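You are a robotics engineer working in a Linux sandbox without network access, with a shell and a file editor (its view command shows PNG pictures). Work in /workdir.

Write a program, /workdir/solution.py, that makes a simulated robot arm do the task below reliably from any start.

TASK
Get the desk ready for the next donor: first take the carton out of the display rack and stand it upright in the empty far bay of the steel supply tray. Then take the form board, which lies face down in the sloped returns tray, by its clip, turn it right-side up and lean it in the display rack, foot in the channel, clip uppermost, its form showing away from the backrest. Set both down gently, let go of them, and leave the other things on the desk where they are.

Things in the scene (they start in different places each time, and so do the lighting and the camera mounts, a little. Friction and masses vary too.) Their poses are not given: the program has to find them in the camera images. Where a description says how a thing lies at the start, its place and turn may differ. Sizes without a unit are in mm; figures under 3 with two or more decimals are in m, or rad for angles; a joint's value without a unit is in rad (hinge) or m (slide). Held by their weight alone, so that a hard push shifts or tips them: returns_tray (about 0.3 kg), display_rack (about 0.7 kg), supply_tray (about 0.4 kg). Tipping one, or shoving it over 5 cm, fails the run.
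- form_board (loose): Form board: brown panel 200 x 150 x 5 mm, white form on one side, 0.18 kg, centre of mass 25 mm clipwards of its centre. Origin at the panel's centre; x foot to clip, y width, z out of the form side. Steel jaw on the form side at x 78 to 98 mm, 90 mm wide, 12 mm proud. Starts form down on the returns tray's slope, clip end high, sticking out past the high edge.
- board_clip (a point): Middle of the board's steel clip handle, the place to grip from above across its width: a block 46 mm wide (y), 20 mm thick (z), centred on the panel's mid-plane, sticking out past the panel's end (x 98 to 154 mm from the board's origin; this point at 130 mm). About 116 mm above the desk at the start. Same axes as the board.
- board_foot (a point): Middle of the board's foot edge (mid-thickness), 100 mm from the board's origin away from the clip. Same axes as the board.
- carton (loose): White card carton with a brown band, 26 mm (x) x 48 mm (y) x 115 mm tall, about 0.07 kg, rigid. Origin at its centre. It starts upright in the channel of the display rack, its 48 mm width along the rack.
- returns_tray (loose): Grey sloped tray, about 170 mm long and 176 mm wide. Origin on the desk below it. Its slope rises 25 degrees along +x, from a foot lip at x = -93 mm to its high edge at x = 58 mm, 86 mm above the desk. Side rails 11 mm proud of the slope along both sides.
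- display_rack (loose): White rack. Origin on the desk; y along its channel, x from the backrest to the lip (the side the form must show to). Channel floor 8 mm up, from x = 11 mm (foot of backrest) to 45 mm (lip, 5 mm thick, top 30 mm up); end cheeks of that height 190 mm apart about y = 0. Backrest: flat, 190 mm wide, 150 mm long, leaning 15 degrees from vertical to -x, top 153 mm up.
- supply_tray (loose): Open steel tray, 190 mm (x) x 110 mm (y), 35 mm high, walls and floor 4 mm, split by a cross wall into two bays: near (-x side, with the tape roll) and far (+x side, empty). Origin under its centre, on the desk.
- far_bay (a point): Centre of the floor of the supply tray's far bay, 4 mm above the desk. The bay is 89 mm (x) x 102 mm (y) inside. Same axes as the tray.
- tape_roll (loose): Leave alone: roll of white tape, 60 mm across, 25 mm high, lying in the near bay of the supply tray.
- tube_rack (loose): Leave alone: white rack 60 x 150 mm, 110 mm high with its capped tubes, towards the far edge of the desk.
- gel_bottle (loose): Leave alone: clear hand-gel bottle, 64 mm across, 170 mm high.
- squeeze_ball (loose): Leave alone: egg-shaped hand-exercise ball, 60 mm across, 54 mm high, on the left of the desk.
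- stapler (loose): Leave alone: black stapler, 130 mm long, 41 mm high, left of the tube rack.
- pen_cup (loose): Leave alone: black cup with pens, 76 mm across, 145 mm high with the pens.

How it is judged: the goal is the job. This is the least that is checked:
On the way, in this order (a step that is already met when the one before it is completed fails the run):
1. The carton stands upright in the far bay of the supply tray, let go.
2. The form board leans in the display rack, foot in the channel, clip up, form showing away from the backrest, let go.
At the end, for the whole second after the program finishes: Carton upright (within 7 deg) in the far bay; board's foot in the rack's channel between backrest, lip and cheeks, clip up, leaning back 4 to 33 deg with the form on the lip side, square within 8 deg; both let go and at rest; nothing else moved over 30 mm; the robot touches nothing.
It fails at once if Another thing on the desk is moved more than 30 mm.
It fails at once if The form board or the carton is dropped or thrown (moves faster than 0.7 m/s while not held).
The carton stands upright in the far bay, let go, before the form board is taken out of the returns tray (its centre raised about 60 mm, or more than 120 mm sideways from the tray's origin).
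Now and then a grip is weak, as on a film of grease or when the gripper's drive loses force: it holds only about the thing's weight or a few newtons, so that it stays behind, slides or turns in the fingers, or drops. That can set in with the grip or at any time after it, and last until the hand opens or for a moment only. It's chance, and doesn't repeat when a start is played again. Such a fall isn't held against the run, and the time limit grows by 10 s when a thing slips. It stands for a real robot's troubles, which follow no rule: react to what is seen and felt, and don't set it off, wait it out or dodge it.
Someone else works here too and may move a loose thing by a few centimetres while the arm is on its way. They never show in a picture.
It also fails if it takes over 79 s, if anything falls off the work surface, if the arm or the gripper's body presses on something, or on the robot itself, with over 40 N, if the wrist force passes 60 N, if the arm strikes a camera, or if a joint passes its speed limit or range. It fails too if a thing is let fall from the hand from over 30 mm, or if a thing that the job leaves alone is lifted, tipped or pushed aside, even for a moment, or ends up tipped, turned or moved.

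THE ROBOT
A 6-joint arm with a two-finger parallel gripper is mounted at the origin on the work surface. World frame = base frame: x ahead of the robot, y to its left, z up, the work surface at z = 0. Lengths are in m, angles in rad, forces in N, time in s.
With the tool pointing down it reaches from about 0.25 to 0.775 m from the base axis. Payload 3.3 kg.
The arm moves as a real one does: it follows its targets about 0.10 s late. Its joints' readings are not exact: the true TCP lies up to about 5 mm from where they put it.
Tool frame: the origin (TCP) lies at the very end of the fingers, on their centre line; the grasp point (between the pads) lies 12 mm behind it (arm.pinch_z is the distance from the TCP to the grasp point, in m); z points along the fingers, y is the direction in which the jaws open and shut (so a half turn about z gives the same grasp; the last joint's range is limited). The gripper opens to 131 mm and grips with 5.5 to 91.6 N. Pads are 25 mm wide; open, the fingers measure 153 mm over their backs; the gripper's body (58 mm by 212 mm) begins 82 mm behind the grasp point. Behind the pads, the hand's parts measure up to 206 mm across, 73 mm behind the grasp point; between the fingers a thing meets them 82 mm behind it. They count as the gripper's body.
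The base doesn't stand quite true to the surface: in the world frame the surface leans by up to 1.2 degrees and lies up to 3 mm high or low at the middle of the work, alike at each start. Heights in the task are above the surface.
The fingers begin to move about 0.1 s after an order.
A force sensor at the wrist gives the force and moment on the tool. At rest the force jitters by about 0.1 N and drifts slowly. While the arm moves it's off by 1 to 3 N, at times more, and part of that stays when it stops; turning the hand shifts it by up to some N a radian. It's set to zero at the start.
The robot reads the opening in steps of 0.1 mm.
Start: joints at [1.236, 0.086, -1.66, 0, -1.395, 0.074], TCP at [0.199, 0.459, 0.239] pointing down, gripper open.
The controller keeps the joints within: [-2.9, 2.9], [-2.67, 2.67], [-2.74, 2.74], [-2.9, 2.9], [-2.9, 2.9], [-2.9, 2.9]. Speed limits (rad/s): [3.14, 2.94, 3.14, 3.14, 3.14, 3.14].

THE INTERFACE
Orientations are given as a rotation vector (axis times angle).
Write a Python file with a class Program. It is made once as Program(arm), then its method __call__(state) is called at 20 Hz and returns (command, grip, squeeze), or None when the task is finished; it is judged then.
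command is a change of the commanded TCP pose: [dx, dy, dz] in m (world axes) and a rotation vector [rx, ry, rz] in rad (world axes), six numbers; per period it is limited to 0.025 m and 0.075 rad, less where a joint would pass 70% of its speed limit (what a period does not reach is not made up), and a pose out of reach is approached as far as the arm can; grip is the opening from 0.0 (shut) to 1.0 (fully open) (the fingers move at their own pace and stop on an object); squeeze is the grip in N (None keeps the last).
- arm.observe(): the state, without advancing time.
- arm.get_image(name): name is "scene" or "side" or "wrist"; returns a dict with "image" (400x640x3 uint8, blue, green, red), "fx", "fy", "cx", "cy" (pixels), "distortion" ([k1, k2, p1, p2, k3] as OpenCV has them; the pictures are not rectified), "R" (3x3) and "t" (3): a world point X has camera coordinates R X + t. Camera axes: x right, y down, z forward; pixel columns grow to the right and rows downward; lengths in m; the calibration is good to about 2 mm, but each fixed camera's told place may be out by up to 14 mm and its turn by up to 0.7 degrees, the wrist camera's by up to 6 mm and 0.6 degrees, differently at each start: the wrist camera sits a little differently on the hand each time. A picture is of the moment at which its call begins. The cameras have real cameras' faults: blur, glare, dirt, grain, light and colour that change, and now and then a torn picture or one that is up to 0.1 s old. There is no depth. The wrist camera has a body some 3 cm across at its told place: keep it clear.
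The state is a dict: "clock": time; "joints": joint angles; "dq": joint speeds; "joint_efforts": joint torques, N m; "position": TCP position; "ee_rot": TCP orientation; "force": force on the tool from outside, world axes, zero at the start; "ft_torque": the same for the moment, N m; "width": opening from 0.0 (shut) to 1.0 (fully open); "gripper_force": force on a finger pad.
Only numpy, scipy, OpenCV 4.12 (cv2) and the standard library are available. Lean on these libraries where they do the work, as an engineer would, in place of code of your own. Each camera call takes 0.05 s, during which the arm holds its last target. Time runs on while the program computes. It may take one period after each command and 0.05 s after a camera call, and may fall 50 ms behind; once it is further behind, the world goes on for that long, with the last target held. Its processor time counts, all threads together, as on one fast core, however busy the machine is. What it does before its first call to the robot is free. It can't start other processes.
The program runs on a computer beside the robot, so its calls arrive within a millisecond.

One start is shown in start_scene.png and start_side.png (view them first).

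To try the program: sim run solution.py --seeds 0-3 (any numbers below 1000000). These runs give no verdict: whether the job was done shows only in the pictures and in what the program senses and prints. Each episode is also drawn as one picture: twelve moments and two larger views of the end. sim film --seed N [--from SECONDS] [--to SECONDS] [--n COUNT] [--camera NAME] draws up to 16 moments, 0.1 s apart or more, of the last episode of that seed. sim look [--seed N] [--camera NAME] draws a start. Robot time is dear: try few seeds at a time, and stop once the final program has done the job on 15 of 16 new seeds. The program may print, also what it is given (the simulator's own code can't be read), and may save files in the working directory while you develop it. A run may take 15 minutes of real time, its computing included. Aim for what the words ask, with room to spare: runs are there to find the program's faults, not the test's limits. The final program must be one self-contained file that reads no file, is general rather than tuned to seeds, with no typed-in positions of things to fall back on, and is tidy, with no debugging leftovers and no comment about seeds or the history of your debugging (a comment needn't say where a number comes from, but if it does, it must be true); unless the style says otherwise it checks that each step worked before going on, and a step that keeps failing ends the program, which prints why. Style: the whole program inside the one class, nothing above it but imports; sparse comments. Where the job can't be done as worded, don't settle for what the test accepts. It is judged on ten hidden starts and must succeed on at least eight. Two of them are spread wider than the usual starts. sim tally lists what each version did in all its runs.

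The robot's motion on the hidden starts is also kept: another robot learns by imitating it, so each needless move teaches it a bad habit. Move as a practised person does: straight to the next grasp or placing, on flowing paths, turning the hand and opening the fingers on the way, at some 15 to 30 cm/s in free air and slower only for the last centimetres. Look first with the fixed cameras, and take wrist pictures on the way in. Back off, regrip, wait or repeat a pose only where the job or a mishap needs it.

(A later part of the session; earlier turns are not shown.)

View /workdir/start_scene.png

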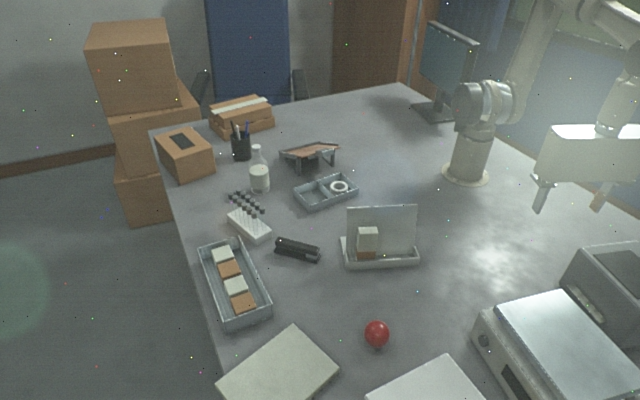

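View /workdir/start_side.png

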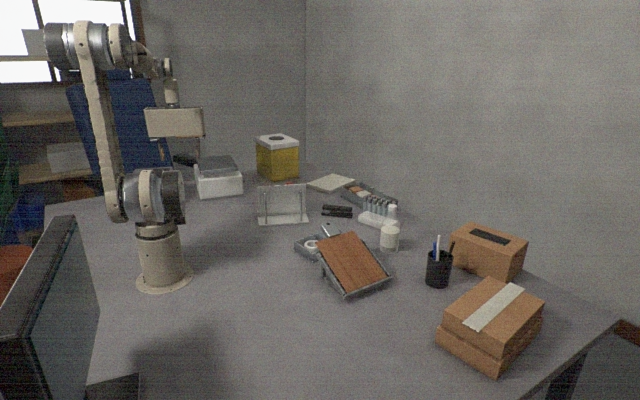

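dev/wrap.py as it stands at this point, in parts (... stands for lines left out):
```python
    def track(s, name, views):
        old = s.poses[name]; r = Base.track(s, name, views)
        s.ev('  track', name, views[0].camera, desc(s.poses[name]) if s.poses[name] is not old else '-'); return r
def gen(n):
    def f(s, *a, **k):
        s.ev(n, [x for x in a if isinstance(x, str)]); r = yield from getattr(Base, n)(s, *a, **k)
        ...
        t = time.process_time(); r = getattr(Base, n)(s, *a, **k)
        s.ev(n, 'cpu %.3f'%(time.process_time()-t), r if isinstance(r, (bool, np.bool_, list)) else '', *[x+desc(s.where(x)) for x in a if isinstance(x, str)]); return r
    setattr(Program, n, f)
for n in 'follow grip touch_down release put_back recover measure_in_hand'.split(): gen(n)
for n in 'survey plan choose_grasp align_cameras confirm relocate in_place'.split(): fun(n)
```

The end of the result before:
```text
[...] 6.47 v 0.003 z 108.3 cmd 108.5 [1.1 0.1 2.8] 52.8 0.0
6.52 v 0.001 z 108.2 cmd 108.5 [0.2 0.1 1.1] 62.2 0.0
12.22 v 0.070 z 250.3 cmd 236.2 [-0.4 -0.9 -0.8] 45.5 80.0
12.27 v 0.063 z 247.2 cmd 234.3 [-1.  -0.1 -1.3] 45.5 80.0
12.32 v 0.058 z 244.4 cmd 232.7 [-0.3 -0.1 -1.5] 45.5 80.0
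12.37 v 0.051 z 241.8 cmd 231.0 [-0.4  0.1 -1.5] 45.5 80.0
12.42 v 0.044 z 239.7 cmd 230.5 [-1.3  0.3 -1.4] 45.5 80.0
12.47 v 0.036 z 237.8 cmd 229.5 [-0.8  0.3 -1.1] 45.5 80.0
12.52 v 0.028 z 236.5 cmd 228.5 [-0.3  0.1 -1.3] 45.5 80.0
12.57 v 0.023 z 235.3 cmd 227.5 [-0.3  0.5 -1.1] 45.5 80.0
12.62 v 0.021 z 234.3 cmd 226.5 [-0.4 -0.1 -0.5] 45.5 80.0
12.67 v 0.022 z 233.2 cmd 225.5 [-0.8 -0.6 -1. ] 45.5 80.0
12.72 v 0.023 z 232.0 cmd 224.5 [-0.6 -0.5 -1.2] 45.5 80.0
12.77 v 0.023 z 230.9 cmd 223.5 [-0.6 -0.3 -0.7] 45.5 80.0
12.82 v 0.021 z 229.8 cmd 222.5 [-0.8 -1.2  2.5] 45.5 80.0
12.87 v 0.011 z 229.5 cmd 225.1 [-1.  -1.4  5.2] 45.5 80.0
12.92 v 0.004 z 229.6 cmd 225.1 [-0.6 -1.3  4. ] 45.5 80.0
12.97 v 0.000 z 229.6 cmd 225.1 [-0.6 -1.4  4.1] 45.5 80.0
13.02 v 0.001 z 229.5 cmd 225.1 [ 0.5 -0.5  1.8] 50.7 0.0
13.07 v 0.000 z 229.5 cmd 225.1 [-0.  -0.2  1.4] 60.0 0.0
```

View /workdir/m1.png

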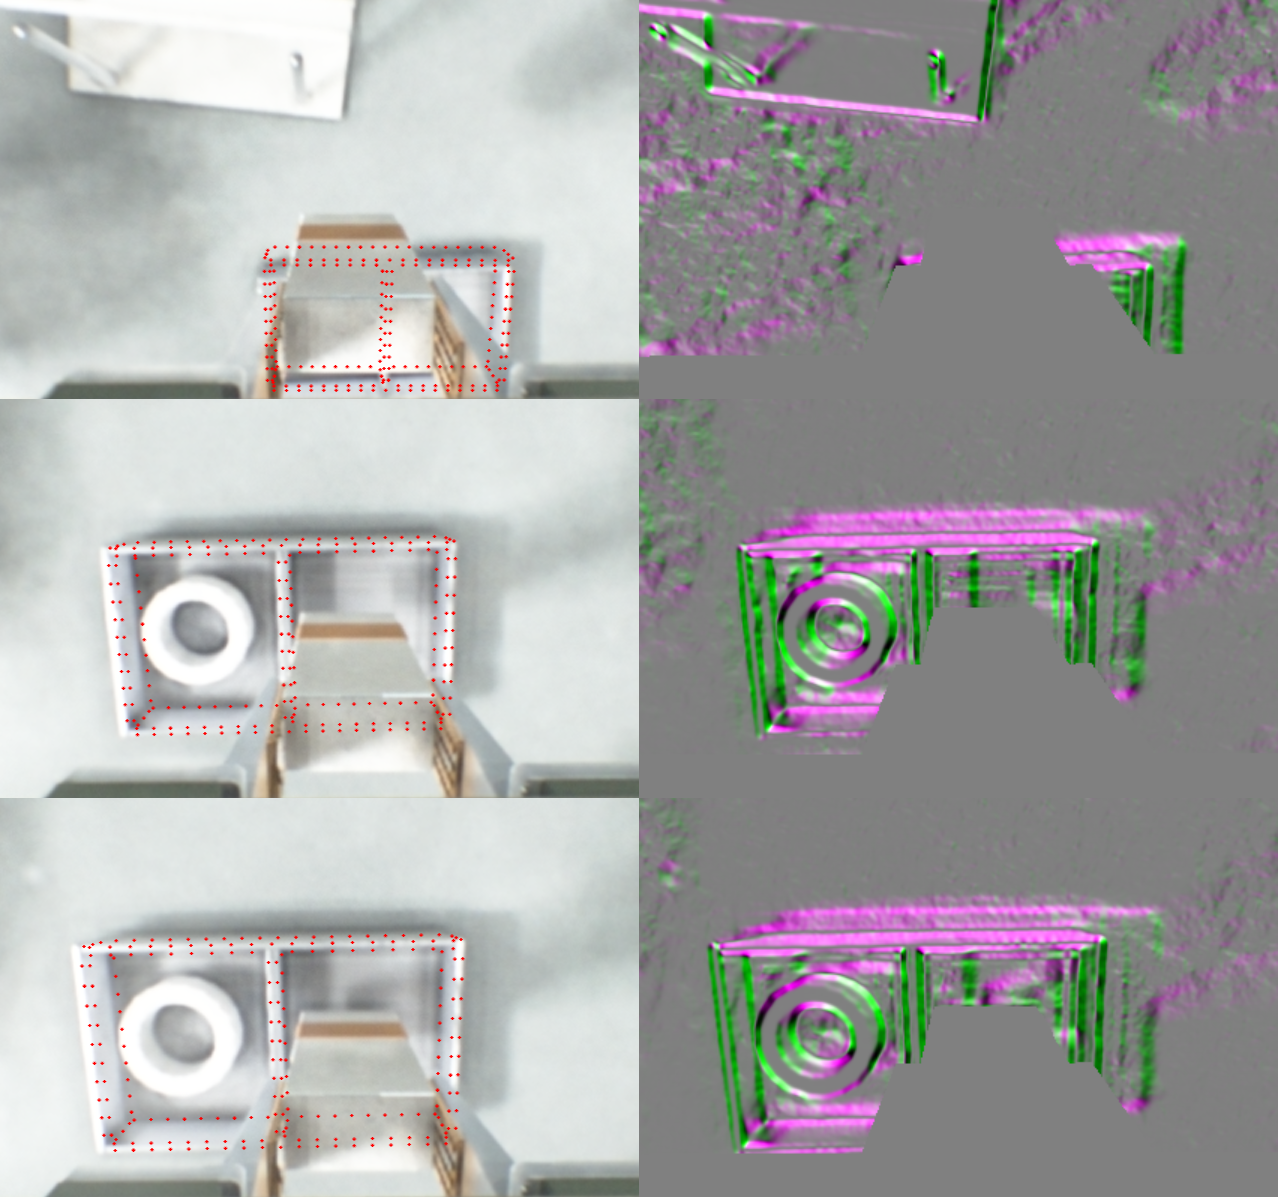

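```bash
cd /workdir/dev; python3 - <<'E'
from ed import *
rep('(-78, 50, -100','(-76, 50, -100');rep('[(-66, y, 8), (-32, y, 135)] for y in (-73, -67, 67, 73)','[(-63, y, 8), (-32, y, 135)] for y in (-77, -72, 72, 77)')
rep('''        energy = xx + yy
        noise = float(np.median(energy[100:280:3, 100:540:3]))
        scale = 0.55 * energy + 0.6 * cv2.blur(energy, (15, 15)) + 4 * noise + 8e-5
''','''        energy = xx + yy + 1e-9
        noise = float(np.median(energy[100:280:3, 100:540:3]))
        shading = (ax * cv2.blur(ax, (13, 13)) + ay * cv2.blur(ay, (13, 13))) / energy
        crisp = np.clip(1.25 - shading, 0.1, 1) ** 2  # soft shadows count for little
        energy *= crisp
        scale = (0.55 * energy + 0.6 * cv2.blur(energy, (15, 15)) + 4 * noise + 5e-5) / crisp
''')
method('track','''
    def track(self, name, views):
        """Updates a standing thing from new views, allowing that someone has moved it."""
        old, wrist = self.poses[name], views[0].camera == "wrist"
        if self.support(name, views)[1] < 30:
            return
        unsure = self.TUMBLED if name in self.strayed else self.STANDING
        first = wrist and name not in self.sighted
        near = self.search_near(name, views, old, 0.014 if first else 0.004, 0.03, 0.002)[1]
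        far = self.search_near(name, views, old, 0.056, 0.2)[1]
        best = self.trial(name, views, near, unsure if first else None)
        if self.differ(far, near, 0.004, 0.04):
            rival = self.trial(name, views, far, unsure)
            if rival.share > max(best.share + 0.05, 0.62) and rival.score > 1.08 * best.score:
                best = rival
        if best.share < 0.5 or best.amount < (30 if name == "carton" else 70):
            return
        self.poses, self.covariance = best.poses, best.covariance
        new, rider = self.poses[name], self.RIDERS.get(name)
        if rider and rider != self.held and not self.strayed & {name, rider}:
            if rider not in self.sighted or self.differ(new, old, 0.008, 0.07):
                self.poses[rider] = new @ np.linalg.inv(old) @ self.poses[rider]
        if wrist:
            self.sighted[name] = self.now

    def trial(self, name, views, T, sigma=None):
        """The outcome of a fit started at T, not yet adopted; a sigma discards the old belief."""
        before = dict(self.poses), self.covariance.copy()
        if sigma:
            self.believe(name, T, sigma)
        self.loosen(name, self.CREEPING if name == self.held else self.DRIFT)
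        prior = dict(self.poses), self.covariance
        self.fit([name], views, {name: T})
        T = self.poses[name]
        self.poses, self.covariance = prior
        self.fit([name], views, {name: T})
        share, amount = self.support(name, views)
        score = self.scores(name, views, [self.where(name, views[-1].tool)], np.zeros((1, 3)), 0.002, 200)
        outcome = SimpleNamespace(poses=self.poses, covariance=self.covariance,
                                  share=share, amount=amount, score=score.item())
        self.poses, self.covariance = before
        return outcome
''')
rep('''    DRIFT =''','''    CREEPING = (0.0003, 0.0001, 0.0005, 0.001, 0.006, 0.001)
    SLIPPED = (0.005, 0.0005, 0.005, 0.01, 0.1, 0.01)
    DRIFT =''')
method('check_in_hand','''
    def check_in_hand(self, view):
        name = self.held
        T = self.search_near(name, [view], self.where(name, view.tool), 0.003, 0.04, 0.001,
                             view.tool[:3, 1])[1]
        T = np.linalg.inv(view.tool) @ T
        outcome = self.trial(name, [view], self.poses[name])
        if self.differ(T, outcome.poses[name], 0.002, 0.025):
            rival = self.trial(name, [view], T, self.SLIPPED)
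            if rival.share > outcome.share + 0.12:
                outcome = rival
        self.shares.append(outcome.share)
        enough = max(0.7 * max(self.shares), 0.4)
        if outcome.share > enough:
            self.poses, self.covariance = outcome.poses, outcome.covariance
        self.slipping = (len(self.shares) > 1 and max(self.shares[-2:]) < enough
                         or self.differ(self.poses[name], self.seated, 0.007, 0.08))
        self.blank(view, [(self.shapes[name], self.where(name, view.tool))], 0.002)
''')
method('measure_in_hand','''
    def measure_in_hand(self, name):
        """Finds, with all cameras, how a thing that has slipped now sits in the fingers."""
        for _ in range(5):
            yield from self.hold(3)
            self.check_hold()
            old, views = self.poses[name], [self.picture(camera) for camera in self.CAMERAS]
            T = self.search_near(name, views, self.where(name), 0.02, 1.3, 0.005, self.tool[:3, 1])[1]
            outcome = self.trial(name, views, np.linalg.inv(self.tool) @ T, self.SLIPPED)
            if outcome.share > 0.5:
                self.poses, self.covariance = outcome.poses, outcome.covariance
                if not self.differ(self.poses[name], old, 0.004, 0.04):
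                    break
        self.seat(name)

    def seat(self, name):
        self.held, self.seated, self.shares, self.slipping = name, self.poses[name], [], False
''')
rep('''        self.held = name
        self.believe(name, self.nudged(T, (0, -T[1, 3], 0),
                                       np.cross(across * np.sign(across[1]), (0, 1, 0))), self.GRIPPED)
''','''        self.believe(name, self.nudged(T, (0, -T[1, 3], 0),
                                       np.cross(across * np.sign(across[1]), (0, 1, 0))), self.GRIPPED)
        self.seat(name)
''')
rep('''        self.source = self.poses[name]
''','''        self.source = self.poses[name]
        if name == "carton" and name not in self.strayed:
            self.correct_desk(self.source[:3, 3] - 0.108 * self.UP)
''')
rep('''    def align_cameras''','''    def correct_desk(self, point):
        """Puts the desk, and all not yet seen from close by, at the height of a point on it."""
        rise = np.clip(point[2] - self.desk_height(point), -0.008, 0.008) * self.UP
        self.desk = self.desk + rise
        for name in self.solids.keys() - self.sighted.keys():
            self.poses[name] = self.nudged(self.poses[name], rise)
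        for view in self.first_views:
            self.poses[view.camera] = self.nudged(self.poses[view.camera], rise @ view.told[:3, :3])

    def align_cameras''')
rep('self.DESK_PLANE[:2] + self.DESK_PLANE[2]','self.desk[:2] + self.desk[2]');rep('a, b, _ = self.DESK_PLANE','a, b, _ = self.desk')
rep('''        self.forces = []
''','''        self.source, self.seated, self.shares, self.slipping = None, None, [], False
        self.desk, self.forces = self.DESK_PLANE, []
''')
method('confirm','''
    def confirm(self, name, views):
        """Refits a thing where it is thought to be; false if the pictures do not show it there."""
        starts = self.poses[name], self.search_near(name, views, self.poses[name], 0.012, 0, 0.004)[1]
        outcome = max((self.trial(name, views, T, self.RELEASED) for T in starts), key=lambda o: o.share)
        if outcome.share > 0.5:
            self.poses, self.covariance = outcome.poses, outcome.covariance
        return outcome.share > 0.5
''')
rep('self.believe(name, T, (0.004, 0.004, 0.003, 0.03, 0.03, 0.03))','self.believe(name, T, self.RELEASED)')
rep('''    DRIFT =''','''    RELEASED = (0.004, 0.004, 0.003, 0.03, 0.03, 0.03)
    DRIFT =''')
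method('relocate','''
    def relocate(self, name, guesses):
        """Looks for a thing at the guessed poses, then lying anywhere around the last of them."""
        views = [self.picture(camera) for camera in self.CAMERAS]

        def best_of(poses, searched):
            found = sorted((self.search_free(name, searched, T) for T in poses), key=lambda f: -f[0])
            return max((self.trial(name, views, T, self.TUMBLED) for _, T in found[:3]),
                       key=lambda o: o.score * o.share)

        best = best_of([self.search_near(name, views, T, 0.04, 0.2)[1] for T in guesses], views)
        if best.share < 0.75:
            fresh = [self.changes(*pair) for pair in zip(views, self.first_views)] + views[2:]
            grain = self.FOOT[name] / 20 + 0.005
            places = self.grid(self.spread(0.3, grain), self.spread(0.3, grain))
            places = places[np.linalg.norm(places, axis=1) < 0.3] + guesses[-1][:3, 3] * (1, 1, 0)
            found = self.search_desk(name, fresh, self.resting_poses(name), places, grain, 6)
            best = max(best, best_of([T for _, T in found], fresh), key=lambda o: o.score * o.share)
        if best.share < 0.58:
            return False
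        self.poses, self.covariance = best.poses, best.covariance
        self.sighted.pop(name, None)
        if self.differ(self.poses[name], guesses[0], 0.06, 0.25):
            self.strayed.add(name)
        return True

    def changes(self, view, first):
        """A copy of a fixed view without what was there from the start."""
        view = deepcopy(view)
        known = (view.edges * first.edges).sum(2) / ((view.edges ** 2).sum(2) + 0.01)
        view.edges *= 1 - 0.7 * np.clip(known, 0, 1)[..., None]
        view.colour[..., 0] *= 1 - 0.7 * np.clip(first.colour[..., 0], 0, 1)
        view.blurred = {}
        return view

    def resting_poses(self, name):
        """Ways a fallen thing may lie, flat or propped up, centred over the origin."""
        if name == "carton":
            ways = [(pitch, roll) for pitch in (70, 90, 110) for roll in (0, 90)] + [(0, 0)]
        else:
            ways = [(pitch, roll + face) for face in (0, 180) for pitch, roll in (
                (25, 0), (45, 0), (62, 0), (76, 0), (87, 0), (102, 0), (85, 20), (85, -20))]
        poses = []
        for way, yaw in product(ways, range(0, 360, 15)):
            T = self.pose(rotvec=Rotation.from_euler("ZYZ", (yaw, *way), degrees=True).as_rotvec())
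            points = self.apply(T, self.shapes[name].points)
            poses.append(self.nudged(T, -np.r_[points.mean(0)[:2], points[:, 2].min()]))
        return poses
''')
rep('''    def search_desk''','''    def search_free(self, name, views, T):
        """Best (score, pose) near T, free to tilt and rise but not to sink into the desk."""
        points = self.shapes[name].points
        centre = self.pose(points.mean(0))
        for grain, axis in product((0.007, 0.005, 0.003, 0.002), range(3)):
            radius = np.ptp(np.delete(points, axis, 1), axis=0).max() / 2
            poses = [T @ centre @ self.pose(rotvec=np.eye(3)[axis] * k * grain / radius)
                     @ np.linalg.inv(centre) for k in (-1.3, 0, 1.3)]
            shifts = self.grid(*[self.spread(grain, grain)] * 3)
            scores = self.scores(name, views, poses, shifts, grain, 100)
            for row, pose in zip(scores, poses):
                lowest = self.apply(pose, points)[:, 2].min() - self.desk_height(pose[:3, 3])
                row += 20 * np.minimum(lowest + shifts[:, 2] + 0.004, 0)
            i, j = np.unravel_index(scores.argmax(), scores.shape)
            T = self.nudged(poses[i], shifts[j])
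        return float(scores[i, j]), T

    def search_desk''')
rep('''            pace = np.clip(pace + (-0.3 if stall else 0.2), 0, 1)
''','''            trouble = self.held and (self.slipping or self.width < self.span - 0.008)
            pace = np.clip(pace + (-0.3 if stall or trouble else 0.2), 0, 1)
            if trouble and pace == 0:
                self.check_hold()
                raise self.Slip(f"the {self.held} is slipping in the fingers")
            if landing and left < 0.008:  # a lighter grip gives way at the touch
                self.squeeze = self.SQUEEZE[self.held][1]
''')
rep('''            self.check_hold()
            if landing and''','''            if landing and''')
rep('{"carton": 25.0, "board": 80.0}','{"carton": (25.0, 7.0), "board": (80.0, 50.0)}  # carrying, setting down')
rep('0.004, self.SQUEEZE[name]','0.004, self.SQUEEZE[name][0]')
rep('free > 2.5','free > 1.8');rep('0.7, 0.02\n','0.7, 0.016\n');rep('0.03 + 3.5 * left','0.016 + 3.8 * left')
rep('''        was_held = self.held
''','''        was_held = self.held
        if was_held and self.width > self.span - 0.008:
            raise self.Mishap(f"the {name} is still in the hand and cannot be set down")
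''')
rep('''            print("Done''','''            if not self.confirm("carton", [self.picture(c) for c in ("scene", "side")]):
                self.relocate("carton", [self.poses["carton"]])
            if not self.in_place("carton"):
                yield from self.transfer("carton")
            print("Done''')
save()
s=open('wrap.py').read()
s=s.replace('def gen(n):','''    def check_in_hand(s, v):
        Base.check_in_hand(s, v); d = s.difference(s.poses[s.held], s.seated)
        s.ev('  inhand %.2f'%s.shares[-1], np.round(d[:3]*1000, 1), np.round(d[3:]*57.3, 1), s.slipping, 'gf %.0f'%s.state['gripper_force'])
def gen(n):''')
open('wrap.py','w').write(s)
E
cd ..; python3 dev/t1.py | grep rack | cut -c1-260; python3 dev/t3.py | cut -c1-165; dev/go.sh 1 2 3; python3 dev/ev.py 1 2 3 | grep -v 'wrist -'
```

```text
0 0.065 0.014 1.37 rack(377.2 225.3 2.7|73.6) tray(463.9 -43.5 -2.2|-8.1) returns(373.2 -303.4 -1.0|47.0) board 0.84 rack 0.51 tape 0.87 tray 0.25 cup 0.95 stapler 0.80 ball 3.15 tubes 0.50 bottle 0.30 [0.84, 0.81, 0.92, 0.84, 0.95]
1 0.094 0.017 1.32 rack(407.4 -197.7 -0.3|68.2) tray(467.2 15.4 -2.0|5.0) returns(558.9 246.2 -5.2|62.9) board 0.82 rack 0.76 tape 0.52 tray 0.33 cup 0.93 stapler 0.87 ball 1.09 tubes 0.58 bottle 0.40 [0.93, 0.87, 0.91, 0.76, 0.92]
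2 0.056 0.013 1.30 rack(577.7 349.1 3.7|62.3) tray(567.1 -73.9 -1.6|-3.3) returns(584.3 -270.9 -1.4|82.6) board 0.90 rack 0.54 tape 0.75 tray 0.32 cup 0.94 stapler 0.96 ball 1.69 tubes 0.56 bottle 0.51 [0.87, 0.84, 0.9, 0.95, 0.91]
3 0.052 0.012 1.34 rack(545.0 -369.9 0.7|63.6) tray(603.6 99.5 -0.1|-8.8) returns(379.0 311.0 -1.3|94.6) board 0.92 rack 0.62 tape 0.73 tray 0.39 cup 1.03 stapler 0.83 ball 3.17 tubes 0.52 bottle 0.26 [0.94, 0.82, 0.95, 0.98, 0.93]
4 0.072 0.014 1.38 rack(414.2 300.3 1.9|64.3) tray(583.4 23.5 -2.3|12.5) returns(462.9 -350.2 -0.3|50.1) board 0.78 rack 0.55 tape 0.95 tray 0.27 cup 0.93 stapler 0.90 ball 3.14 tubes 0.59 bottle 0.34 [0.86, 0.63, 0.91, 0.87, 0.94]
5 0.068 0.013 1.28 rack(573.4 -321.1 2.1|62.8) tray(553.5 94.9 -1.2|0.3) returns(383.7 296.4 0.2|83.5) board 0.76 rack 0.56 tape 0.96 tray 0.37 cup 1.21 stapler 0.88 ball 2.71 tubes 0.63 bottle 0.20 [0.88, 0.85, 0.89, 0.95, 0.87]
6 0.061 0.012 1.34 rack(551.7 329.1 -1.1|67.5) tray(492.2 -56.2 -1.4|0.9) returns(464.0 -297.2 -0.6|84.9) board 0.83 rack 0.76 tape 0.85 tray 0.44 cup 1.07 stapler 0.92 ball 1.64 tubes 0.63 bottle 0.32 [0.9, 0.85, 0.92, 0.8, 0.94]
7 0.074 0.014 1.39 rack(496.2 -375.5 0.2|77.9) tray(493.6 -17.7 -1.4|-4.3) returns(476.9 306.2 -0.4|74.8) board 0.89 rack 0.56 tape 1.01 tray 0.52 cup 0.98 stapler 0.94 ball 1.55 tubes 0.64 bottle 0.38 [0.94, 0.88, 0.92, 0.9, 0.92]
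8 0.072 0.016 1.36 rack(513.9 280.0 -2.9|69.2) tray(615.2 -121.9 -2.9|2.5) returns(453.8 -365.5 1.1|55.9) board 0.78 rack 0.56 tape 0.51 tray 0.21 cup 1.02 stapler 0.81 ball 1.66 tubes 0.59 bottle 0.35 [0.89, 0.76, 0.86, 0.88, 0.89]
9 0.060 0.015 1.35 rack(411.0 -247.7 -0.0|79.8) tray(647.4 -0.2 -3.2|-3.3) returns(552.6 210.5 -0.4|77.3) board 0.91 rack 0.57 tape 0.90 tray 0.26 cup 1.18 stapler 0.98 ball 1.34 tubes 0.65 bottle 0.55 [0.91, 0.87, 0.91, 0.9, 0.94]
10 0.077 0.015 1.32 rack(589.3 315.5 1.3|78.1) tray(655.2 -19.4 -1.4|-5.0) returns(520.5 -321.5 -1.3|53.3) board 0.96 rack 0.51 tape 0.98 tray 0.39 cup 0.96 stapler 0.95 ball 1.54 tubes 0.63 bottle 0.31 [0.88, 0.89, 0.92, 0.88, 0.96]
11 0.060 0.012 1.30 rack(495.6 158.0 -0.3|64.0) tray(530.7 -110.7 -0.2|7.5) returns(532.8 -288.7 0.0|58.1) board 0.82 rack 0.64 tape 0.70 tray 0.27 cup 1.18 stapler 0.90 ball 1.84 tubes 0.46 bottle 0.30 [0.88, 0.84, 0.84, 0.99, 0.94]
12 0.053 0.012 1.31 rack(538.9 -267.1 2.0|62.8) tray(479.3 57.4 -0.6|0.0) returns(487.9 304.6 -1.4|52.2) board 0.78 rack 0.73 tape 0.70 tray 0.33 cup 1.26 stapler 0.92 ball 2.21 tubes 0.63 bottle 0.23 [0.89, 0.84, 0.91, 0.97, 0.89]
13 0.065 0.013 1.19 rack(459.8 -331.2 -0.2|60.3) tray(547.1 -122.4 -4.5|-4.4) returns(478.9 190.3 -0.5|57.0) board 1.04 rack 0.59 tape 0.79 tray 0.28 cup 1.14 stapler 0.88 ball 1.81 tubes 0.66 bottle 0.39 [0.94, 0.85, 0.94, 0.91, 0.95]
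14 0.052 0.011 1.23 rack(385.7 -374.9 0.3|75.9) tray(652.2 80.9 -4.1|0.2) returns(395.1 351.4 -1.4|76.8) board 0.85 rack 0.44 tape 0.71 tray 0.36 cup 1.12 stapler 0.96 ball 3.09 tubes 0.60 bottle 0.48 [0.91, 0.88, 0.94, 0.96, 0.9]
15 0.052 0.014 1.18 rack(486.6 192.6 -1.9|67.0) tray(454.5 -11.4 1.0|-4.5) returns(461.4 -174.0 -3.1|88.2) board 0.77 rack 0.54 tape 0.70 tray 0.20 cup 0.90 stapler 0.67 ball 1.65 tubes 0.71 bottle 0.42 [0.89, 0.82, 0.9, 0.87, 0.92]
ik [0.0002 0.001  0.0004 0.0001 0.0005 0.0004]
3 still 0.040 (384.2 226.3 5.0|74.8)0.75/164 (368.2 259.0 115.1|77.0)0.90/64 (462.4 -42.5 -2.1|-6.4)0.00/0 (449.9 -221.6 115.6|46.0)0.00/0 [-1.7277 -2.3155  0.6369]
4 still 0.038 (384.5 226.2 5.4|74.9)0.63/110 (368.5 258.9 114.9|76.7)0.98/74 (462.4 -42.5 -2.1|-6.4)0.00/0 (449.9 -221.6 115.6|46.0)0.00/0 [-1.8601 -2.2887  0.6641]
5 still 0.078 (385.3 227.2 5.0|74.7)0.72/147 (369.3 259.5 115.0|76.8)0.77/111 (462.4 -42.5 -2.1|-6.4)0.45/74 (449.9 -221.6 115.6|46.0)0.00/0 [-1.3976 -2.289   0.8036
6 mov 0.082 (385.2 227.5 4.6|74.6)0.71/148 (369.4 259.6 114.8|76.8)0.80/111 (462.4 -42.5 -2.1|-6.4)0.41/78 (449.9 -221.6 115.6|46.0)0.00/0 [-1.2507 -2.1832  0.8569]
7 mov 0.078 (385.9 227.3 4.5|74.5)0.65/159 (369.4 259.5 114.6|76.9)0.83/108 (472.3 -41.0 7.1|-6.7)0.74/103 (449.9 -221.6 115.6|46.0)0.00/0 [-1.2272 -2.2409  1.0428]
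8 mov 0.074 (386.4 227.0 4.6|74.5)0.61/188 (369.7 258.8 115.1|77.0)0.65/108 (472.5 -40.5 8.1|-6.7)0.70/137 (449.9 -221.6 115.6|46.0)0.00/0 [-1.2461 -2.1953  1.0999]
9 mov 0.079 (386.5 226.8 4.7|74.5)0.67/198 (369.7 258.5 115.0|77.1)0.63/107 (472.4 -40.5 8.6|-6.5)0.64/186 (449.9 -221.6 115.6|46.0)0.00/0 [-1.1504 -2.1581  1.1379]
10 mov 0.076 (386.7 226.4 4.8|74.3)0.64/209 (369.7 258.0 114.6|77.0)0.66/109 (471.8 -41.6 8.3|-6.5)0.63/201 (449.9 -221.6 115.6|46.0)0.00/0 [-0.9308 -2.1313  1.1575]
11 mov 0.068 (386.9 225.8 5.0|74.3)0.59/192 (369.6 257.6 114.2|77.0)0.67/113 (471.5 -42.6 7.9|-6.6)0.67/203 (449.9 -221.6 115.6|46.0)0.00/0 [-0.7176 -2.2345  1.1124]
12 mov 0.073 (386.9 225.4 5.0|74.4)0.56/177 (369.9 257.4 114.0|77.0)0.62/52 (471.2 -43.7 7.1|-6.7)0.65/206 (449.9 -221.6 115.6|46.0)0.00/0 [-0.3407 -2.3025  1.0969]
13 mov 0.046 (387.0 225.1 5.2|74.4)0.74/96 (370.0 257.5 114.0|76.9)0.00/0 (471.1 -44.6 6.4|-6.8)0.73/217 (449.9 -221.6 115.6|46.0)0.00/0 [-0.266  -2.3213  1.0885]
14 mov 0.043 (387.3 225.1 5.4|74.4)0.83/75 (370.0 257.5 114.0|77.0)0.00/0 (471.0 -45.2 5.5|-6.7)0.70/213 (449.9 -221.6 115.6|46.0)0.00/0 [-0.2791 -2.3571  1.0668]
15 mov 0.045 (387.4 225.1 5.4|74.4)0.64/55 (370.0 257.5 114.0|77.0)0.00/0 (471.1 -45.5 4.8|-6.7)0.74/211 (449.9 -221.6 115.6|46.0)0.00/0 [-0.346  -2.3315  1.0734]
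16 mov 0.047 (387.4 225.1 5.4|74.4)0.58/55 (370.0 257.5 113.9|77.0)0.00/0 (471.1 -45.7 4.2|-6.7)0.76/211 (449.9 -221.6 115.6|46.0)0.00/0 [-0.4266 -2.3031  1.081 ]
17 still 0.045 (387.4 225.1 5.3|74.4)0.58/55 (370.0 257.5 113.9|77.0)0.00/0 (471.1 -45.8 3.7|-6.7)0.76/211 (449.9 -221.6 115.6|46.0)0.00/0 [-0.5052 -2.272   1.0903]
18 still 0.050 (387.4 225.1 5.3|74.4)0.32/31 (370.0 257.4 113.9|77.0)0.00/0 (471.4 -46.1 3.5|-6.7)0.84/172 (449.9 -221.6 115.6|46.0)0.00/0 [-0.5867 -2.3015  1.0728]
19 still 0.071 (387.4 225.2 5.3|74.4)0.00/0 (370.0 257.5 113.8|77.0)0.00/0 (471.4 -46.1 3.3|-6.7)0.28/57 (461.8 -220.7 119.5|45.8)0.82/162 [-0.5919 -2.2389  1.1883]
20 mov 0.067 (387.4 225.2 5.3|74.4)0.00/0 (370.0 257.5 113.8|77.0)0.00/0 (471.4 -46.1 3.3|-6.7)0.13/48 (461.8 -220.6 119.1|45.8)0.80/163 [-0.5722 -2.2172  1.192 ]
21 mov 0.066 (387.4 225.2 5.3|74.5)0.00/0 (370.0 257.5 113.8|77.0)0.00/0 (471.4 -46.1 3.3|-6.7)0.87/36 (461.8 -220.6 119.1|45.8)0.84/167 [-0.5705 -2.2169  1.1919]
22 mov 0.057 (387.3 225.1 5.2|74.5)0.00/0 (369.9 257.4 113.8|77.0)0.00/0 (471.4 -46.1 3.3|-6.7)0.60/36 (461.7 -220.5 119.4|45.8)0.74/167 [-0.6103 -2.2315  1.2034]
23 mov 0.057 (387.3 225.0 5.3|74.5)0.00/0 (369.9 257.4 113.9|77.0)0.00/0 (471.4 -46.2 3.4|-6.7)0.42/53 (461.6 -221.1 119.3|46.0)0.64/149 [-0.5638 -2.2151  1.1537]
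24 mov 0.046 (387.3 225.0 5.3|74.4)0.00/0 (369.9 257.3 114.0|77.0)0.00/0 (471.4 -46.3 3.5|-6.7)0.37/58 (461.5 -221.7 119.0|46.1)0.75/136 [-0.5353 -2.1958  1.1088]
25 mov 0.046 (387.3 224.9 5.4|74.4)0.00/0 (369.9 257.3 114.0|77.0)0.00/0 (471.4 -46.3 3.5|-6.7)0.40/57 (461.3 -222.2 118.6|46.2)0.73/136 [-0.5259 -2.183   1.0885]
26 still 0.045 (387.3 224.9 5.4|74.4)0.00/0 (369.9 257.3 114.0|77.0)0.00/0 (471.4 -46.3 3.5|-6.7)0.38/57 (461.0 -222.6 118.3|46.3)0.78/136 [-0.5317 -2.1724  1.0723]
29 still 0.095 (387.2 225.3 5.6|74.5)0.50/62 (369.9 257.6 114.1|77.0)0.00/0 (471.5 -46.3 3.7|-6.7)0.64/145 (460.2 -220.1 119.4|46.4)0.63/156 [-0.5722 -2.2552  0.8589
30 still 0.047 (386.5 225.3 5.1|74.7)0.69/75 (369.3 257.1 113.5|77.1)0.78/45 (471.5 -46.1 3.3|-6.6)0.00/0 (460.2 -219.9 119.1|46.5)0.00/0 [-0.9767 -2.2939  1.1702]
seed 1: ran (20.22 s, 1.48 s of it while the program computed)
  peaks (forces smoothed over 0.04 s; joint_speed as a share of its limit): {'wrist_N': 13.38, 'joint_speed': 0.48}
  printed:
    14.1 s: the board is slipping in the fingers.
    Done: the carton stands in the far bay and the board leans in the rack.
seed 1 drawn, picture: /workdir/pics/film_19_1.png
seed 2: ran (28.42 s, 12.27 s of it while the program computed)
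  peaks (forces smoothed over 0.04 s; joint_speed as a share of its limit): {'wrist_N': 2.72, 'joint_speed': 0.28}
  printed:
    5.7 s: the grip on the carton is weak.
    9.7 s: the grip on the carton is weak.
    16.5 s: the grip on the carton is weak.
    22.9 s: the grip on the carton is weak.
    Stopped: the carton is not in its place after 4 attempts.
seed 2 drawn, picture: /workdir/pics/film_20_2.png
seed 3: ran (21.07 s, 1.07 s of it while the program computed)
  peaks (forces smoothed over 0.04 s; joint_speed as a share of its limit): {'wrist_N': 11.85, 'joint_speed': 0.33}
  printed:
    Done: the carton stands in the far bay and the board leans in the rack.
seed 3 drawn, picture: /workdir/pics/film_21_3.png
== 1
0.15 survey cpu 1.374 []
0.15 choose_grasp cpu 0.028  carton(439.0 -178.2 107.1|y66.4 t0.6)
0.15 plan cpu 0.004 
0.15 follow ['carton']
3.99   track carton wrist (430.1 -188.5 108.2|y72.4 t0.6)
4.19   track rack wrist (397.4 -204.4 1.8|y68.4 t0.7)
4.24   track carton wrist (430.2 -186.3 112.1|y67.0 t0.7)
4.44   track rack wrist (398.2 -204.4 4.0|y68.4 t0.6)
4.49   track carton wrist (430.3 -186.1 112.3|y67.2 t0.6)
4.69   track rack wrist (398.8 -204.3 5.4|y68.4 t0.6)
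4.74   track carton wrist (430.2 -186.1 112.7|y67.1 t0.6)
5.24 follow end [ 0.43  -0.186  0.113  1.172  0.005  0.008] None F [ 0.1  0.6 -0. ] w 94.0
5.24 grip ['carton']
5.64 grip end [ 0.43  -0.186  0.113  1.172  0.005  0.008] (430.3 -186.1 112.7|y67.2 t0.5) F [0.1 0.4 0.6] w 47.8
5.64 plan cpu 0.008 
5.64 follow []
5.74   inhand 0.95 [-0.1 -0.1 -0.3] [-0.   0.3  0.1] False gf 25
5.94   inhand 0.80 [-0.1 -0.1 -0.5] [-0.   0.5  0.1] False gf 25
6.14   inhand 0.81 [-0.1 -0.1 -0.5] [-0.   0.5  0.1] False gf 25
6.34   inhand 0.98 [-0.1 -0.1 -0.6] [-0.1  0.3  0.2] False gf 25
6.44   track tray wrist (456.8 10.2 4.6|y3.9 t0.6)
6.54   inhand 0.94 [-0.  -0.1 -0.8] [-0.1  0.4  0.2] False gf 25
6.64   track tray wrist (457.0 11.3 4.4|y3.9 t1.0)
6.74   inhand 1.00 [ 0.  -0.1 -1. ] [-0.1  0.2  0.2] False gf 25
6.84   track tray wrist (457.4 11.2 4.3|y3.8 t1.2)
6.94   inhand 1.00 [ 0.1 -0.1 -1.3] [-0.1  0.2  0.2] False gf 25
7.04   track tray wrist (457.9 10.5 3.8|y3.8 t1.1)
7.14   inhand 1.00 [ 0.2 -0.1 -1.4] [-0.2  0.2  0.3] False gf 25
7.24   track tray wrist (458.0 9.6 3.3|y3.7 t1.0)
7.59 follow end [0.506 0.013 0.11  1.64  0.003 0.02 ] (506.4 13.0 112.7|y93.6 t1.0) F [ 0.1  0.5 -1. ] w 48.0
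7.59 touch_down []
7.89 touch_down end [0.507 0.013 0.108 1.64  0.002 0.02 ] (506.5 12.8 108.6|y93.7 t1.0) F [-2.1 -0.1 13.6] w 47.9
7.89 release []
8.09 release end [0.507 0.013 0.108 1.64  0.002 0.02 ] None F [0.8 0.7 0.8] w 62.4
8.09 confirm cpu 0.016 True carton(505.5 12.8 109.1|y93.7 t0.3)
8.09 in_place cpu 0.000 True carton(505.5 12.8 109.1|y93.7 t0.3)
8.09 choose_grasp cpu 0.028  board(605.7 343.4 120.9|y64.2 t65.2)
8.09 plan cpu 0.053 
8.09 follow ['board']
9.44   track board wrist (597.7 339.0 118.5|y64.4 t65.4)
9.64   track board wrist (597.3 338.4 118.4|y64.3 t65.4)
9.84   track board wrist (597.0 337.7 118.0|y64.4 t65.4)
10.04   track board wrist (596.7 337.3 117.8|y64.5 t65.4)
10.94 follow end [0.597 0.337 0.118 1.128 0.441 0.006] None F [0.5 0.8 0.5] w 92.0
10.94 grip ['board']
11.09 align_cameras cpu 0.063 
11.39 grip end [0.597 0.337 0.118 1.128 0.441 0.006] (596.7 337.4 117.9|y64.5 t65.4) F [1.1 0.5 0.5] w 45.5
11.39 plan cpu 0.052 
11.39 follow []
11.49   inhand 0.83 [-0.4 -0.1  0.1] [-0.1  0.2  0. ] False gf 80
11.89   inhand 0.88 [-0.6 -0.2  0.4] [-0.1  0.4  0. ] False gf 80
12.19   track rack scene (399.5 -204.4 5.0|y68.5 t0.7)
12.29   inhand 0.79 [-0.6 -0.2  0.3] [-0.1  0.4  0. ] False gf 80
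12.59   track rack scene (399.8 -204.3 5.0|y68.5 t0.7)
12.69   inhand 0.77 [-0.6 -0.1  0.4] [-0.1  0.3  0.1] False gf 80
12.99   track rack scene (399.9 -204.2 4.9|y68.5 t0.7)
13.09   inhand 0.92 [-2.9 -0.1  5.2] [-0.1  0.2  0.1] False gf 80
13.39   track rack scene (399.8 -204.1 4.9|y68.5 t0.7)
13.49   inhand 0.68 [-3.  -0.1  6.2] [-0.2 -0.4  0. ] False gf 80
13.79   track rack scene (399.8 -203.9 4.9|y68.5 t0.7)
13.89   inhand 0.81 [-5.2 -0.1 11.8] [-0.2 -1.5 -0. ] True gf 80
14.09 measure_in_hand ['board']
15.21 measure_in_hand end [ 0.412 -0.179  0.393  1.177 -0.75   0.024] (411.7 -180.1 396.2|y68.4 t4.2) F [-0.1 -0.2 -2.5] w 45.5
15.21 plan cpu 0.004 
15.21 follow []
15.47   inhand 0.77 [-0.2 -0.   0.4] [-0.  0.  0.] False gf 80
15.88   inhand 0.80 [-0.3 -0.   0.6] [-0.   0.1  0. ] False gf 80
16.18   track rack scene (399.6 -203.2 4.3|y68.5 t0.7)
16.27   inhand 0.70 [-0.4  0.   0.9] [-0.  -0.1  0.1] False gf 80
16.77 follow end [ 0.385 -0.247  0.232  1.182 -1.017  0.014] (385.0 -247.2 235.0|y68.5 t18.9) F [-0.  -0.5 -2.8] w 45.8
16.77 touch_down []
17.43 touch_down end [ 0.386 -0.247  0.226  1.19  -1.02   0.007] (385.3 -248.1 227.2|y68.6 t19.3) F [-0.7 -2.4  8.7] w 45.8
17.43 release []
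17.62 release end [ 0.386 -0.247  0.226  1.19  -1.02   0.007] None F [ 0.  -0.1 -0.4] w 60.1
17.62 follow []
18.62 follow end [ 0.364 -0.302  0.263  1.19  -1.02   0.007] None F [-0.2 -0.5 -1. ] w 76.0
18.73 confirm cpu 0.036 True board(381.4 -256.0 222.1|y69.2 t22.1)
18.73 in_place cpu 0.000 True board(381.4 -256.0 222.1|y69.2 t22.1)
18.82 confirm cpu 0.020 True carton(505.4 14.1 108.9|y93.4 t0.6)
18.82 in_place cpu 0.000 True carton(505.4 14.1 108.9|y93.4 t0.6)
== 2
0.15 survey cpu 1.275 []
0.15 choose_grasp cpu 0.032  carton(600.6 369.6 109.4|y61.7 t0.4)
0.15 plan cpu 0.004 
0.15 follow ['carton']
2.40   track rack wrist (573.0 337.6 6.0|y60.8 t0.3)
2.45   track carton wrist (533.8 404.1 110.4|y60.8 t0.8)
2.65   track rack wrist (573.8 337.9 5.5|y60.8 t0.5)
2.70   track carton wrist (532.2 405.3 109.8|y61.0 t0.9)
2.90   track rack wrist (573.7 338.0 4.8|y60.9 t0.7)
3.15   track rack wrist (573.6 338.0 4.8|y60.9 t0.7)
3.20   track carton wrist (528.7 411.1 104.0|y61.3 t2.9)
3.40   track rack wrist (574.0 338.5 4.6|y60.9 t0.7)
3.65   track rack wrist (573.6 338.3 4.6|y60.9 t0.8)
3.70   track carton wrist (528.8 411.9 104.1|y61.2 t2.9)
3.90   track rack wrist (573.7 338.0 4.4|y61.0 t0.8)
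4.35 follow end [0.529 0.412 0.104 1.068 0.05  0.004] None F [ 0.1 -0.1 -0.1] w 94.0
4.35 grip ['carton']
5.70 recover ['carton']
5.75 release []
6.15 release end [0.529 0.412 0.104 1.068 0.05  0.004] None F [0.3 0.1 0.4] w 60.5
6.30 relocate cpu 0.136 True carton(542.2 418.2 105.6|y60.5 t19.5)
6.30 recover end [0.529 0.412 0.104 1.068 0.05  0.004] None F [0.5 0.1 0.3] w 77.2
6.30 in_place cpu 0.000 False carton(542.2 418.2 105.6|y60.5 t19.5)
6.30 choose_grasp cpu 0.036  carton(542.2 418.2 105.6|y60.5 t19.5)
6.30 plan cpu 0.004 
6.30 follow ['carton']
6.82   track carton wrist (544.0 419.8 111.1|y60.4 t19.6)
7.22   track carton wrist (555.4 431.9 114.7|y61.2 t18.9)
7.42   track carton wrist (557.4 433.5 117.8|y60.9 t19.6)
7.62   track carton wrist (558.5 433.6 116.7|y60.7 t19.8)
8.37 follow end [0.559 0.434 0.117 1.067 0.142 0.052] None F [-0.2 -0.1 -0.1] w 74.0
8.37 grip ['carton']
9.72 recover ['carton']
9.77 release []
10.17 release end [0.559 0.434 0.117 1.067 0.142 0.052] None F [ 0.1 -0.4 -0. ] w 60.5
10.32 relocate cpu 4.801 True carton(555.6 431.1 110.3|y53.2 t28.5)
10.32 recover end [0.559 0.434 0.117 1.067 0.142 0.052] None F [ 0.1 -0.4 -0.1] w 77.2
10.32 in_place cpu 0.000 False carton(555.6 431.1 110.3|y53.2 t28.5)
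10.32 choose_grasp cpu 0.035  carton(555.6 431.1 110.3|y53.2 t28.5)
10.32 plan cpu 0.000 
10.32 follow ['carton']
15.12 follow end [0.556 0.431 0.11  0.936 0.196 0.044] None F [-0.4  0.2  0.2] w 74.0
15.12 grip ['carton']
16.47 recover ['carton']
16.52 release []
16.92 release end [0.556 0.431 0.111 0.936 0.195 0.044] None F [-0.  -0.   0.1] w 60.5
17.07 relocate cpu 4.775 True carton(562.1 424.9 102.8|y61.3 t26.5)
17.07 recover end [0.556 0.431 0.111 0.936 0.195 0.044] None F [-0.1 -0.1  0.2] w 77.2
17.07 in_place cpu 0.000 False carton(562.1 424.9 102.8|y61.3 t26.5)
17.07 choose_grasp cpu 0.036  carton(562.1 424.9 102.8|y61.3 t26.5)
17.07 plan cpu 0.000 
17.07 follow ['carton']
21.56 follow end [ 0.562  0.425  0.103  1.069  0.163 -0.003] None F [-0.1 -0.1 -0.1] w 74.0
21.56 grip ['carton']
22.91 recover ['carton']
22.96 release []
23.36 release end [ 0.562  0.425  0.103  1.069  0.162 -0.004] None F [-0.  -0.2  0.2] w 60.5
23.51 relocate cpu 4.738 True carton(556.5 425.6 101.1|y61.8 t25.6)
23.51 recover end [ 0.562  0.425  0.103  1.069  0.162 -0.004] None F [-0.  -0.2  0.1] w 77.2
23.51 in_place cpu 0.000 False carton(556.5 425.6 101.1|y61.8 t25.6)
== 3
0.15 survey cpu 1.244 []
0.15 choose_grasp cpu 0.028  carton(531.2 -341.2 104.4|y63.9 t0.2)
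0.15 plan cpu 0.004 
0.15 follow ['carton']
4.58   track rack wrist (534.4 -382.3 3.0|y63.0 t0.4)
4.62   track carton wrist (525.2 -346.2 106.8|y60.2 t0.5)
4.83   track rack wrist (535.0 -381.8 5.3|y63.1 t0.8)
4.88   track carton wrist (525.3 -345.0 109.8|y60.5 t0.6)
5.08   track rack wrist (535.2 -381.7 5.4|y63.2 t0.7)
5.12   track carton wrist (525.5 -345.0 110.3|y60.8 t0.7)
5.62 follow end [ 0.525 -0.345  0.11   1.06   0.011 -0.005] None F [ 0.3 -0.2 -0.4] w 94.0
5.62 grip ['carton']
6.03 grip end [ 0.525 -0.345  0.11   1.06   0.011 -0.005] (525.6 -345.0 110.3|y60.8 t0.7) F [ 0.4 -0.3  0.2] w 47.8
6.03 plan cpu 0.012 
6.03 follow []
6.12   inhand 0.95 [-0.   0.1  0. ] [ 0.  0. -0.] False gf 25
6.33   inhand 0.85 [-0.1  0.1  0.1] [ 0.  -0.2 -0.1] False gf 25
6.53   inhand 0.73 [-0.2  0.1  0.2] [-0.  -0.2 -0.1] False gf 25
6.72   inhand 0.87 [-0.2  0.1  0.4] [ 0.  -0.1 -0.2] False gf 25
6.92   inhand 0.85 [-0.3  0.1  0.6] [ 0.  -0.1 -0.2] False gf 25
7.12   inhand 0.83 [-0.4  0.1  0.9] [ 0.   0.  -0.2] False gf 25
7.33   inhand 0.84 [-0.5  0.1  1.2] [ 0.   0.1 -0.2] False gf 25
7.53   inhand 0.79 [-0.6  0.1  1.4] [ 0.   0.  -0.2] False gf 25
7.62   track tray wrist (599.1 92.2 5.0|y-7.0 t1.4)
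7.72   inhand 0.77 [-0.8  0.1  1.5] [ 0.  -0.1 -0.3] False gf 25
7.83   track tray wrist (599.0 92.0 5.4|y-7.0 t1.1)
7.92   inhand 0.93 [-0.8  0.1  1.9] [ 0.1  0.1 -0.3] False gf 25
8.03   track tray wrist (598.7 91.4 5.5|y-7.0 t1.0)
8.12   inhand 0.73 [-0.8  0.2  1.9] [ 0.1  0.  -0.3] False gf 25
8.22   track tray wrist (598.4 91.0 5.3|y-7.0 t0.6)
8.32   inhand 0.86 [-0.9  0.2  2.2] [ 0.   0.1 -0.3] False gf 25
8.43   track tray wrist (598.3 90.6 5.0|y-7.0 t0.1)
8.82 follow end [ 6.440e-01  8.600e-02  1.160e-01  1.443e+00 -1.000e-03 -1.000e-03] (644.6 84.9 114.9|y83.0 t0.2) F [-0.6  0.1 -1.6] w 48.2
8.82 touch_down []
9.72 touch_down end [ 0.645  0.086  0.104  1.443 -0.002 -0.002] (644.6 85.0 101.5|y83.0 t0.2) F [-2.2  1.  11.9] w 48.2
9.72 release []
9.93 release end [ 0.645  0.086  0.104  1.443 -0.002 -0.002] None F [ 0.4 -0.   0.5] w 62.6
9.93 confirm cpu 0.016 True carton(644.2 87.3 105.0|y84.3 t1.2)
9.93 in_place cpu 0.000 True carton(644.2 87.3 105.0|y84.3 t1.2)
9.93 choose_grasp cpu 0.032  board(371.8 423.2 116.9|y93.5 t65.1)
9.93 plan cpu 0.008 
9.93 follow ['board']
11.57   track board wrist (367.0 424.1 121.1|y94.3 t65.7)
11.78   track board wrist (367.0 422.8 120.7|y94.6 t65.9)
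11.97   track board wrist (367.5 421.9 121.3|y94.4 t65.7)
12.18   track board wrist (367.7 421.6 121.8|y94.3 t65.5)
12.93 follow end [0.368 0.422 0.122 1.65  0.543 0.009] None F [-0.   0.1 -0.9] w 92.0
12.93 grip ['board']
13.07 align_cameras cpu 0.064 
13.38 grip end [0.368 0.422 0.122 1.65  0.543 0.009] (367.9 421.5 121.3|y94.3 t65.5) F [ 0.1 -0.1 -0.6] w 45.5
13.38 plan cpu 0.008 
13.38 follow []
13.47   inhand 0.63 [-0.6 -0.2  0.1] [-0.   0.3  0. ] False gf 80
13.88   inhand 0.70 [-0.8 -0.2  0.4] [-0.1  0.6  0.1] False gf 80
14.18   track rack scene (536.0 -381.0 6.0|y63.1 t0.7)
14.28   inhand 0.77 [-0.9 -0.2  0.6] [-0.   0.8  0.1] False gf 80
14.57   track rack scene (536.1 -380.8 5.9|y63.2 t0.7)
14.68   inhand 0.81 [-1.1 -0.2  0.8] [-0.   0.9  0.1] False gf 80
14.97   track rack scene (536.3 -380.7 5.8|y63.2 t0.7)
15.07   inhand 0.81 [-1.2 -0.2  1. ] [-0.   1.   0.1] False gf 80
15.38   track rack scene (536.5 -380.5 5.7|y63.2 t0.7)
15.47   inhand 0.92 [-1.3 -0.1  1.3] [0.  1.1 0.1] False gf 80
15.78   track rack scene (536.7 -380.3 5.5|y63.2 t0.7)
15.88   inhand 0.95 [-1.4 -0.1  1.4] [0.  1.  0.1] False gf 80
16.18   track rack scene (536.8 -380.1 5.4|y63.2 t0.7)
16.27   inhand 0.89 [-1.4 -0.1  1.4] [0.1 0.9 0.1] False gf 80
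16.57   track rack scene (536.9 -379.8 5.4|y63.2 t0.7)
16.68   inhand 0.81 [-1.5 -0.   1.4] [0.1 0.8 0.1] False gf 80
16.98   track rack scene (537.2 -379.7 5.5|y63.2 t0.8)
17.07   inhand 0.86 [-1.5  0.   1.3] [0.1 0.6 0.2] False gf 80
17.52 follow end [ 0.518 -0.422  0.238  1.095 -0.912  0.011] (519.5 -419.3 237.9|y63.2 t18.1) F [-0.3 -0.3 -2.8] w 45.7
17.52 touch_down []
18.32 touch_down end [ 0.519 -0.421  0.229  1.098 -0.914  0.008] (519.3 -420.0 225.9|y63.3 t18.6) F [-0.5 -1.9  6.9] w 45.7
18.32 release []
18.52 release end [ 0.519 -0.421  0.229  1.098 -0.914  0.008] None F [ 0.4 -0.3 -0.1] w 60.1
18.52 follow []
19.52 follow end [ 0.494 -0.471  0.271  1.098 -0.914  0.008] None F [ 0.5 -0.5 -0.4] w 76.0
19.62 confirm cpu 0.036 True board(514.1 -427.5 224.6|y62.1 t18.7)
19.62 in_place cpu 0.000 True board(514.1 -427.5 224.6|y62.1 t18.7)
19.73 confirm cpu 0.028 True carton(643.9 87.8 106.0|y84.0 t1.4)
19.73 in_place cpu 0.000 True carton(643.9 87.8 106.0|y84.0 t1.4)
```

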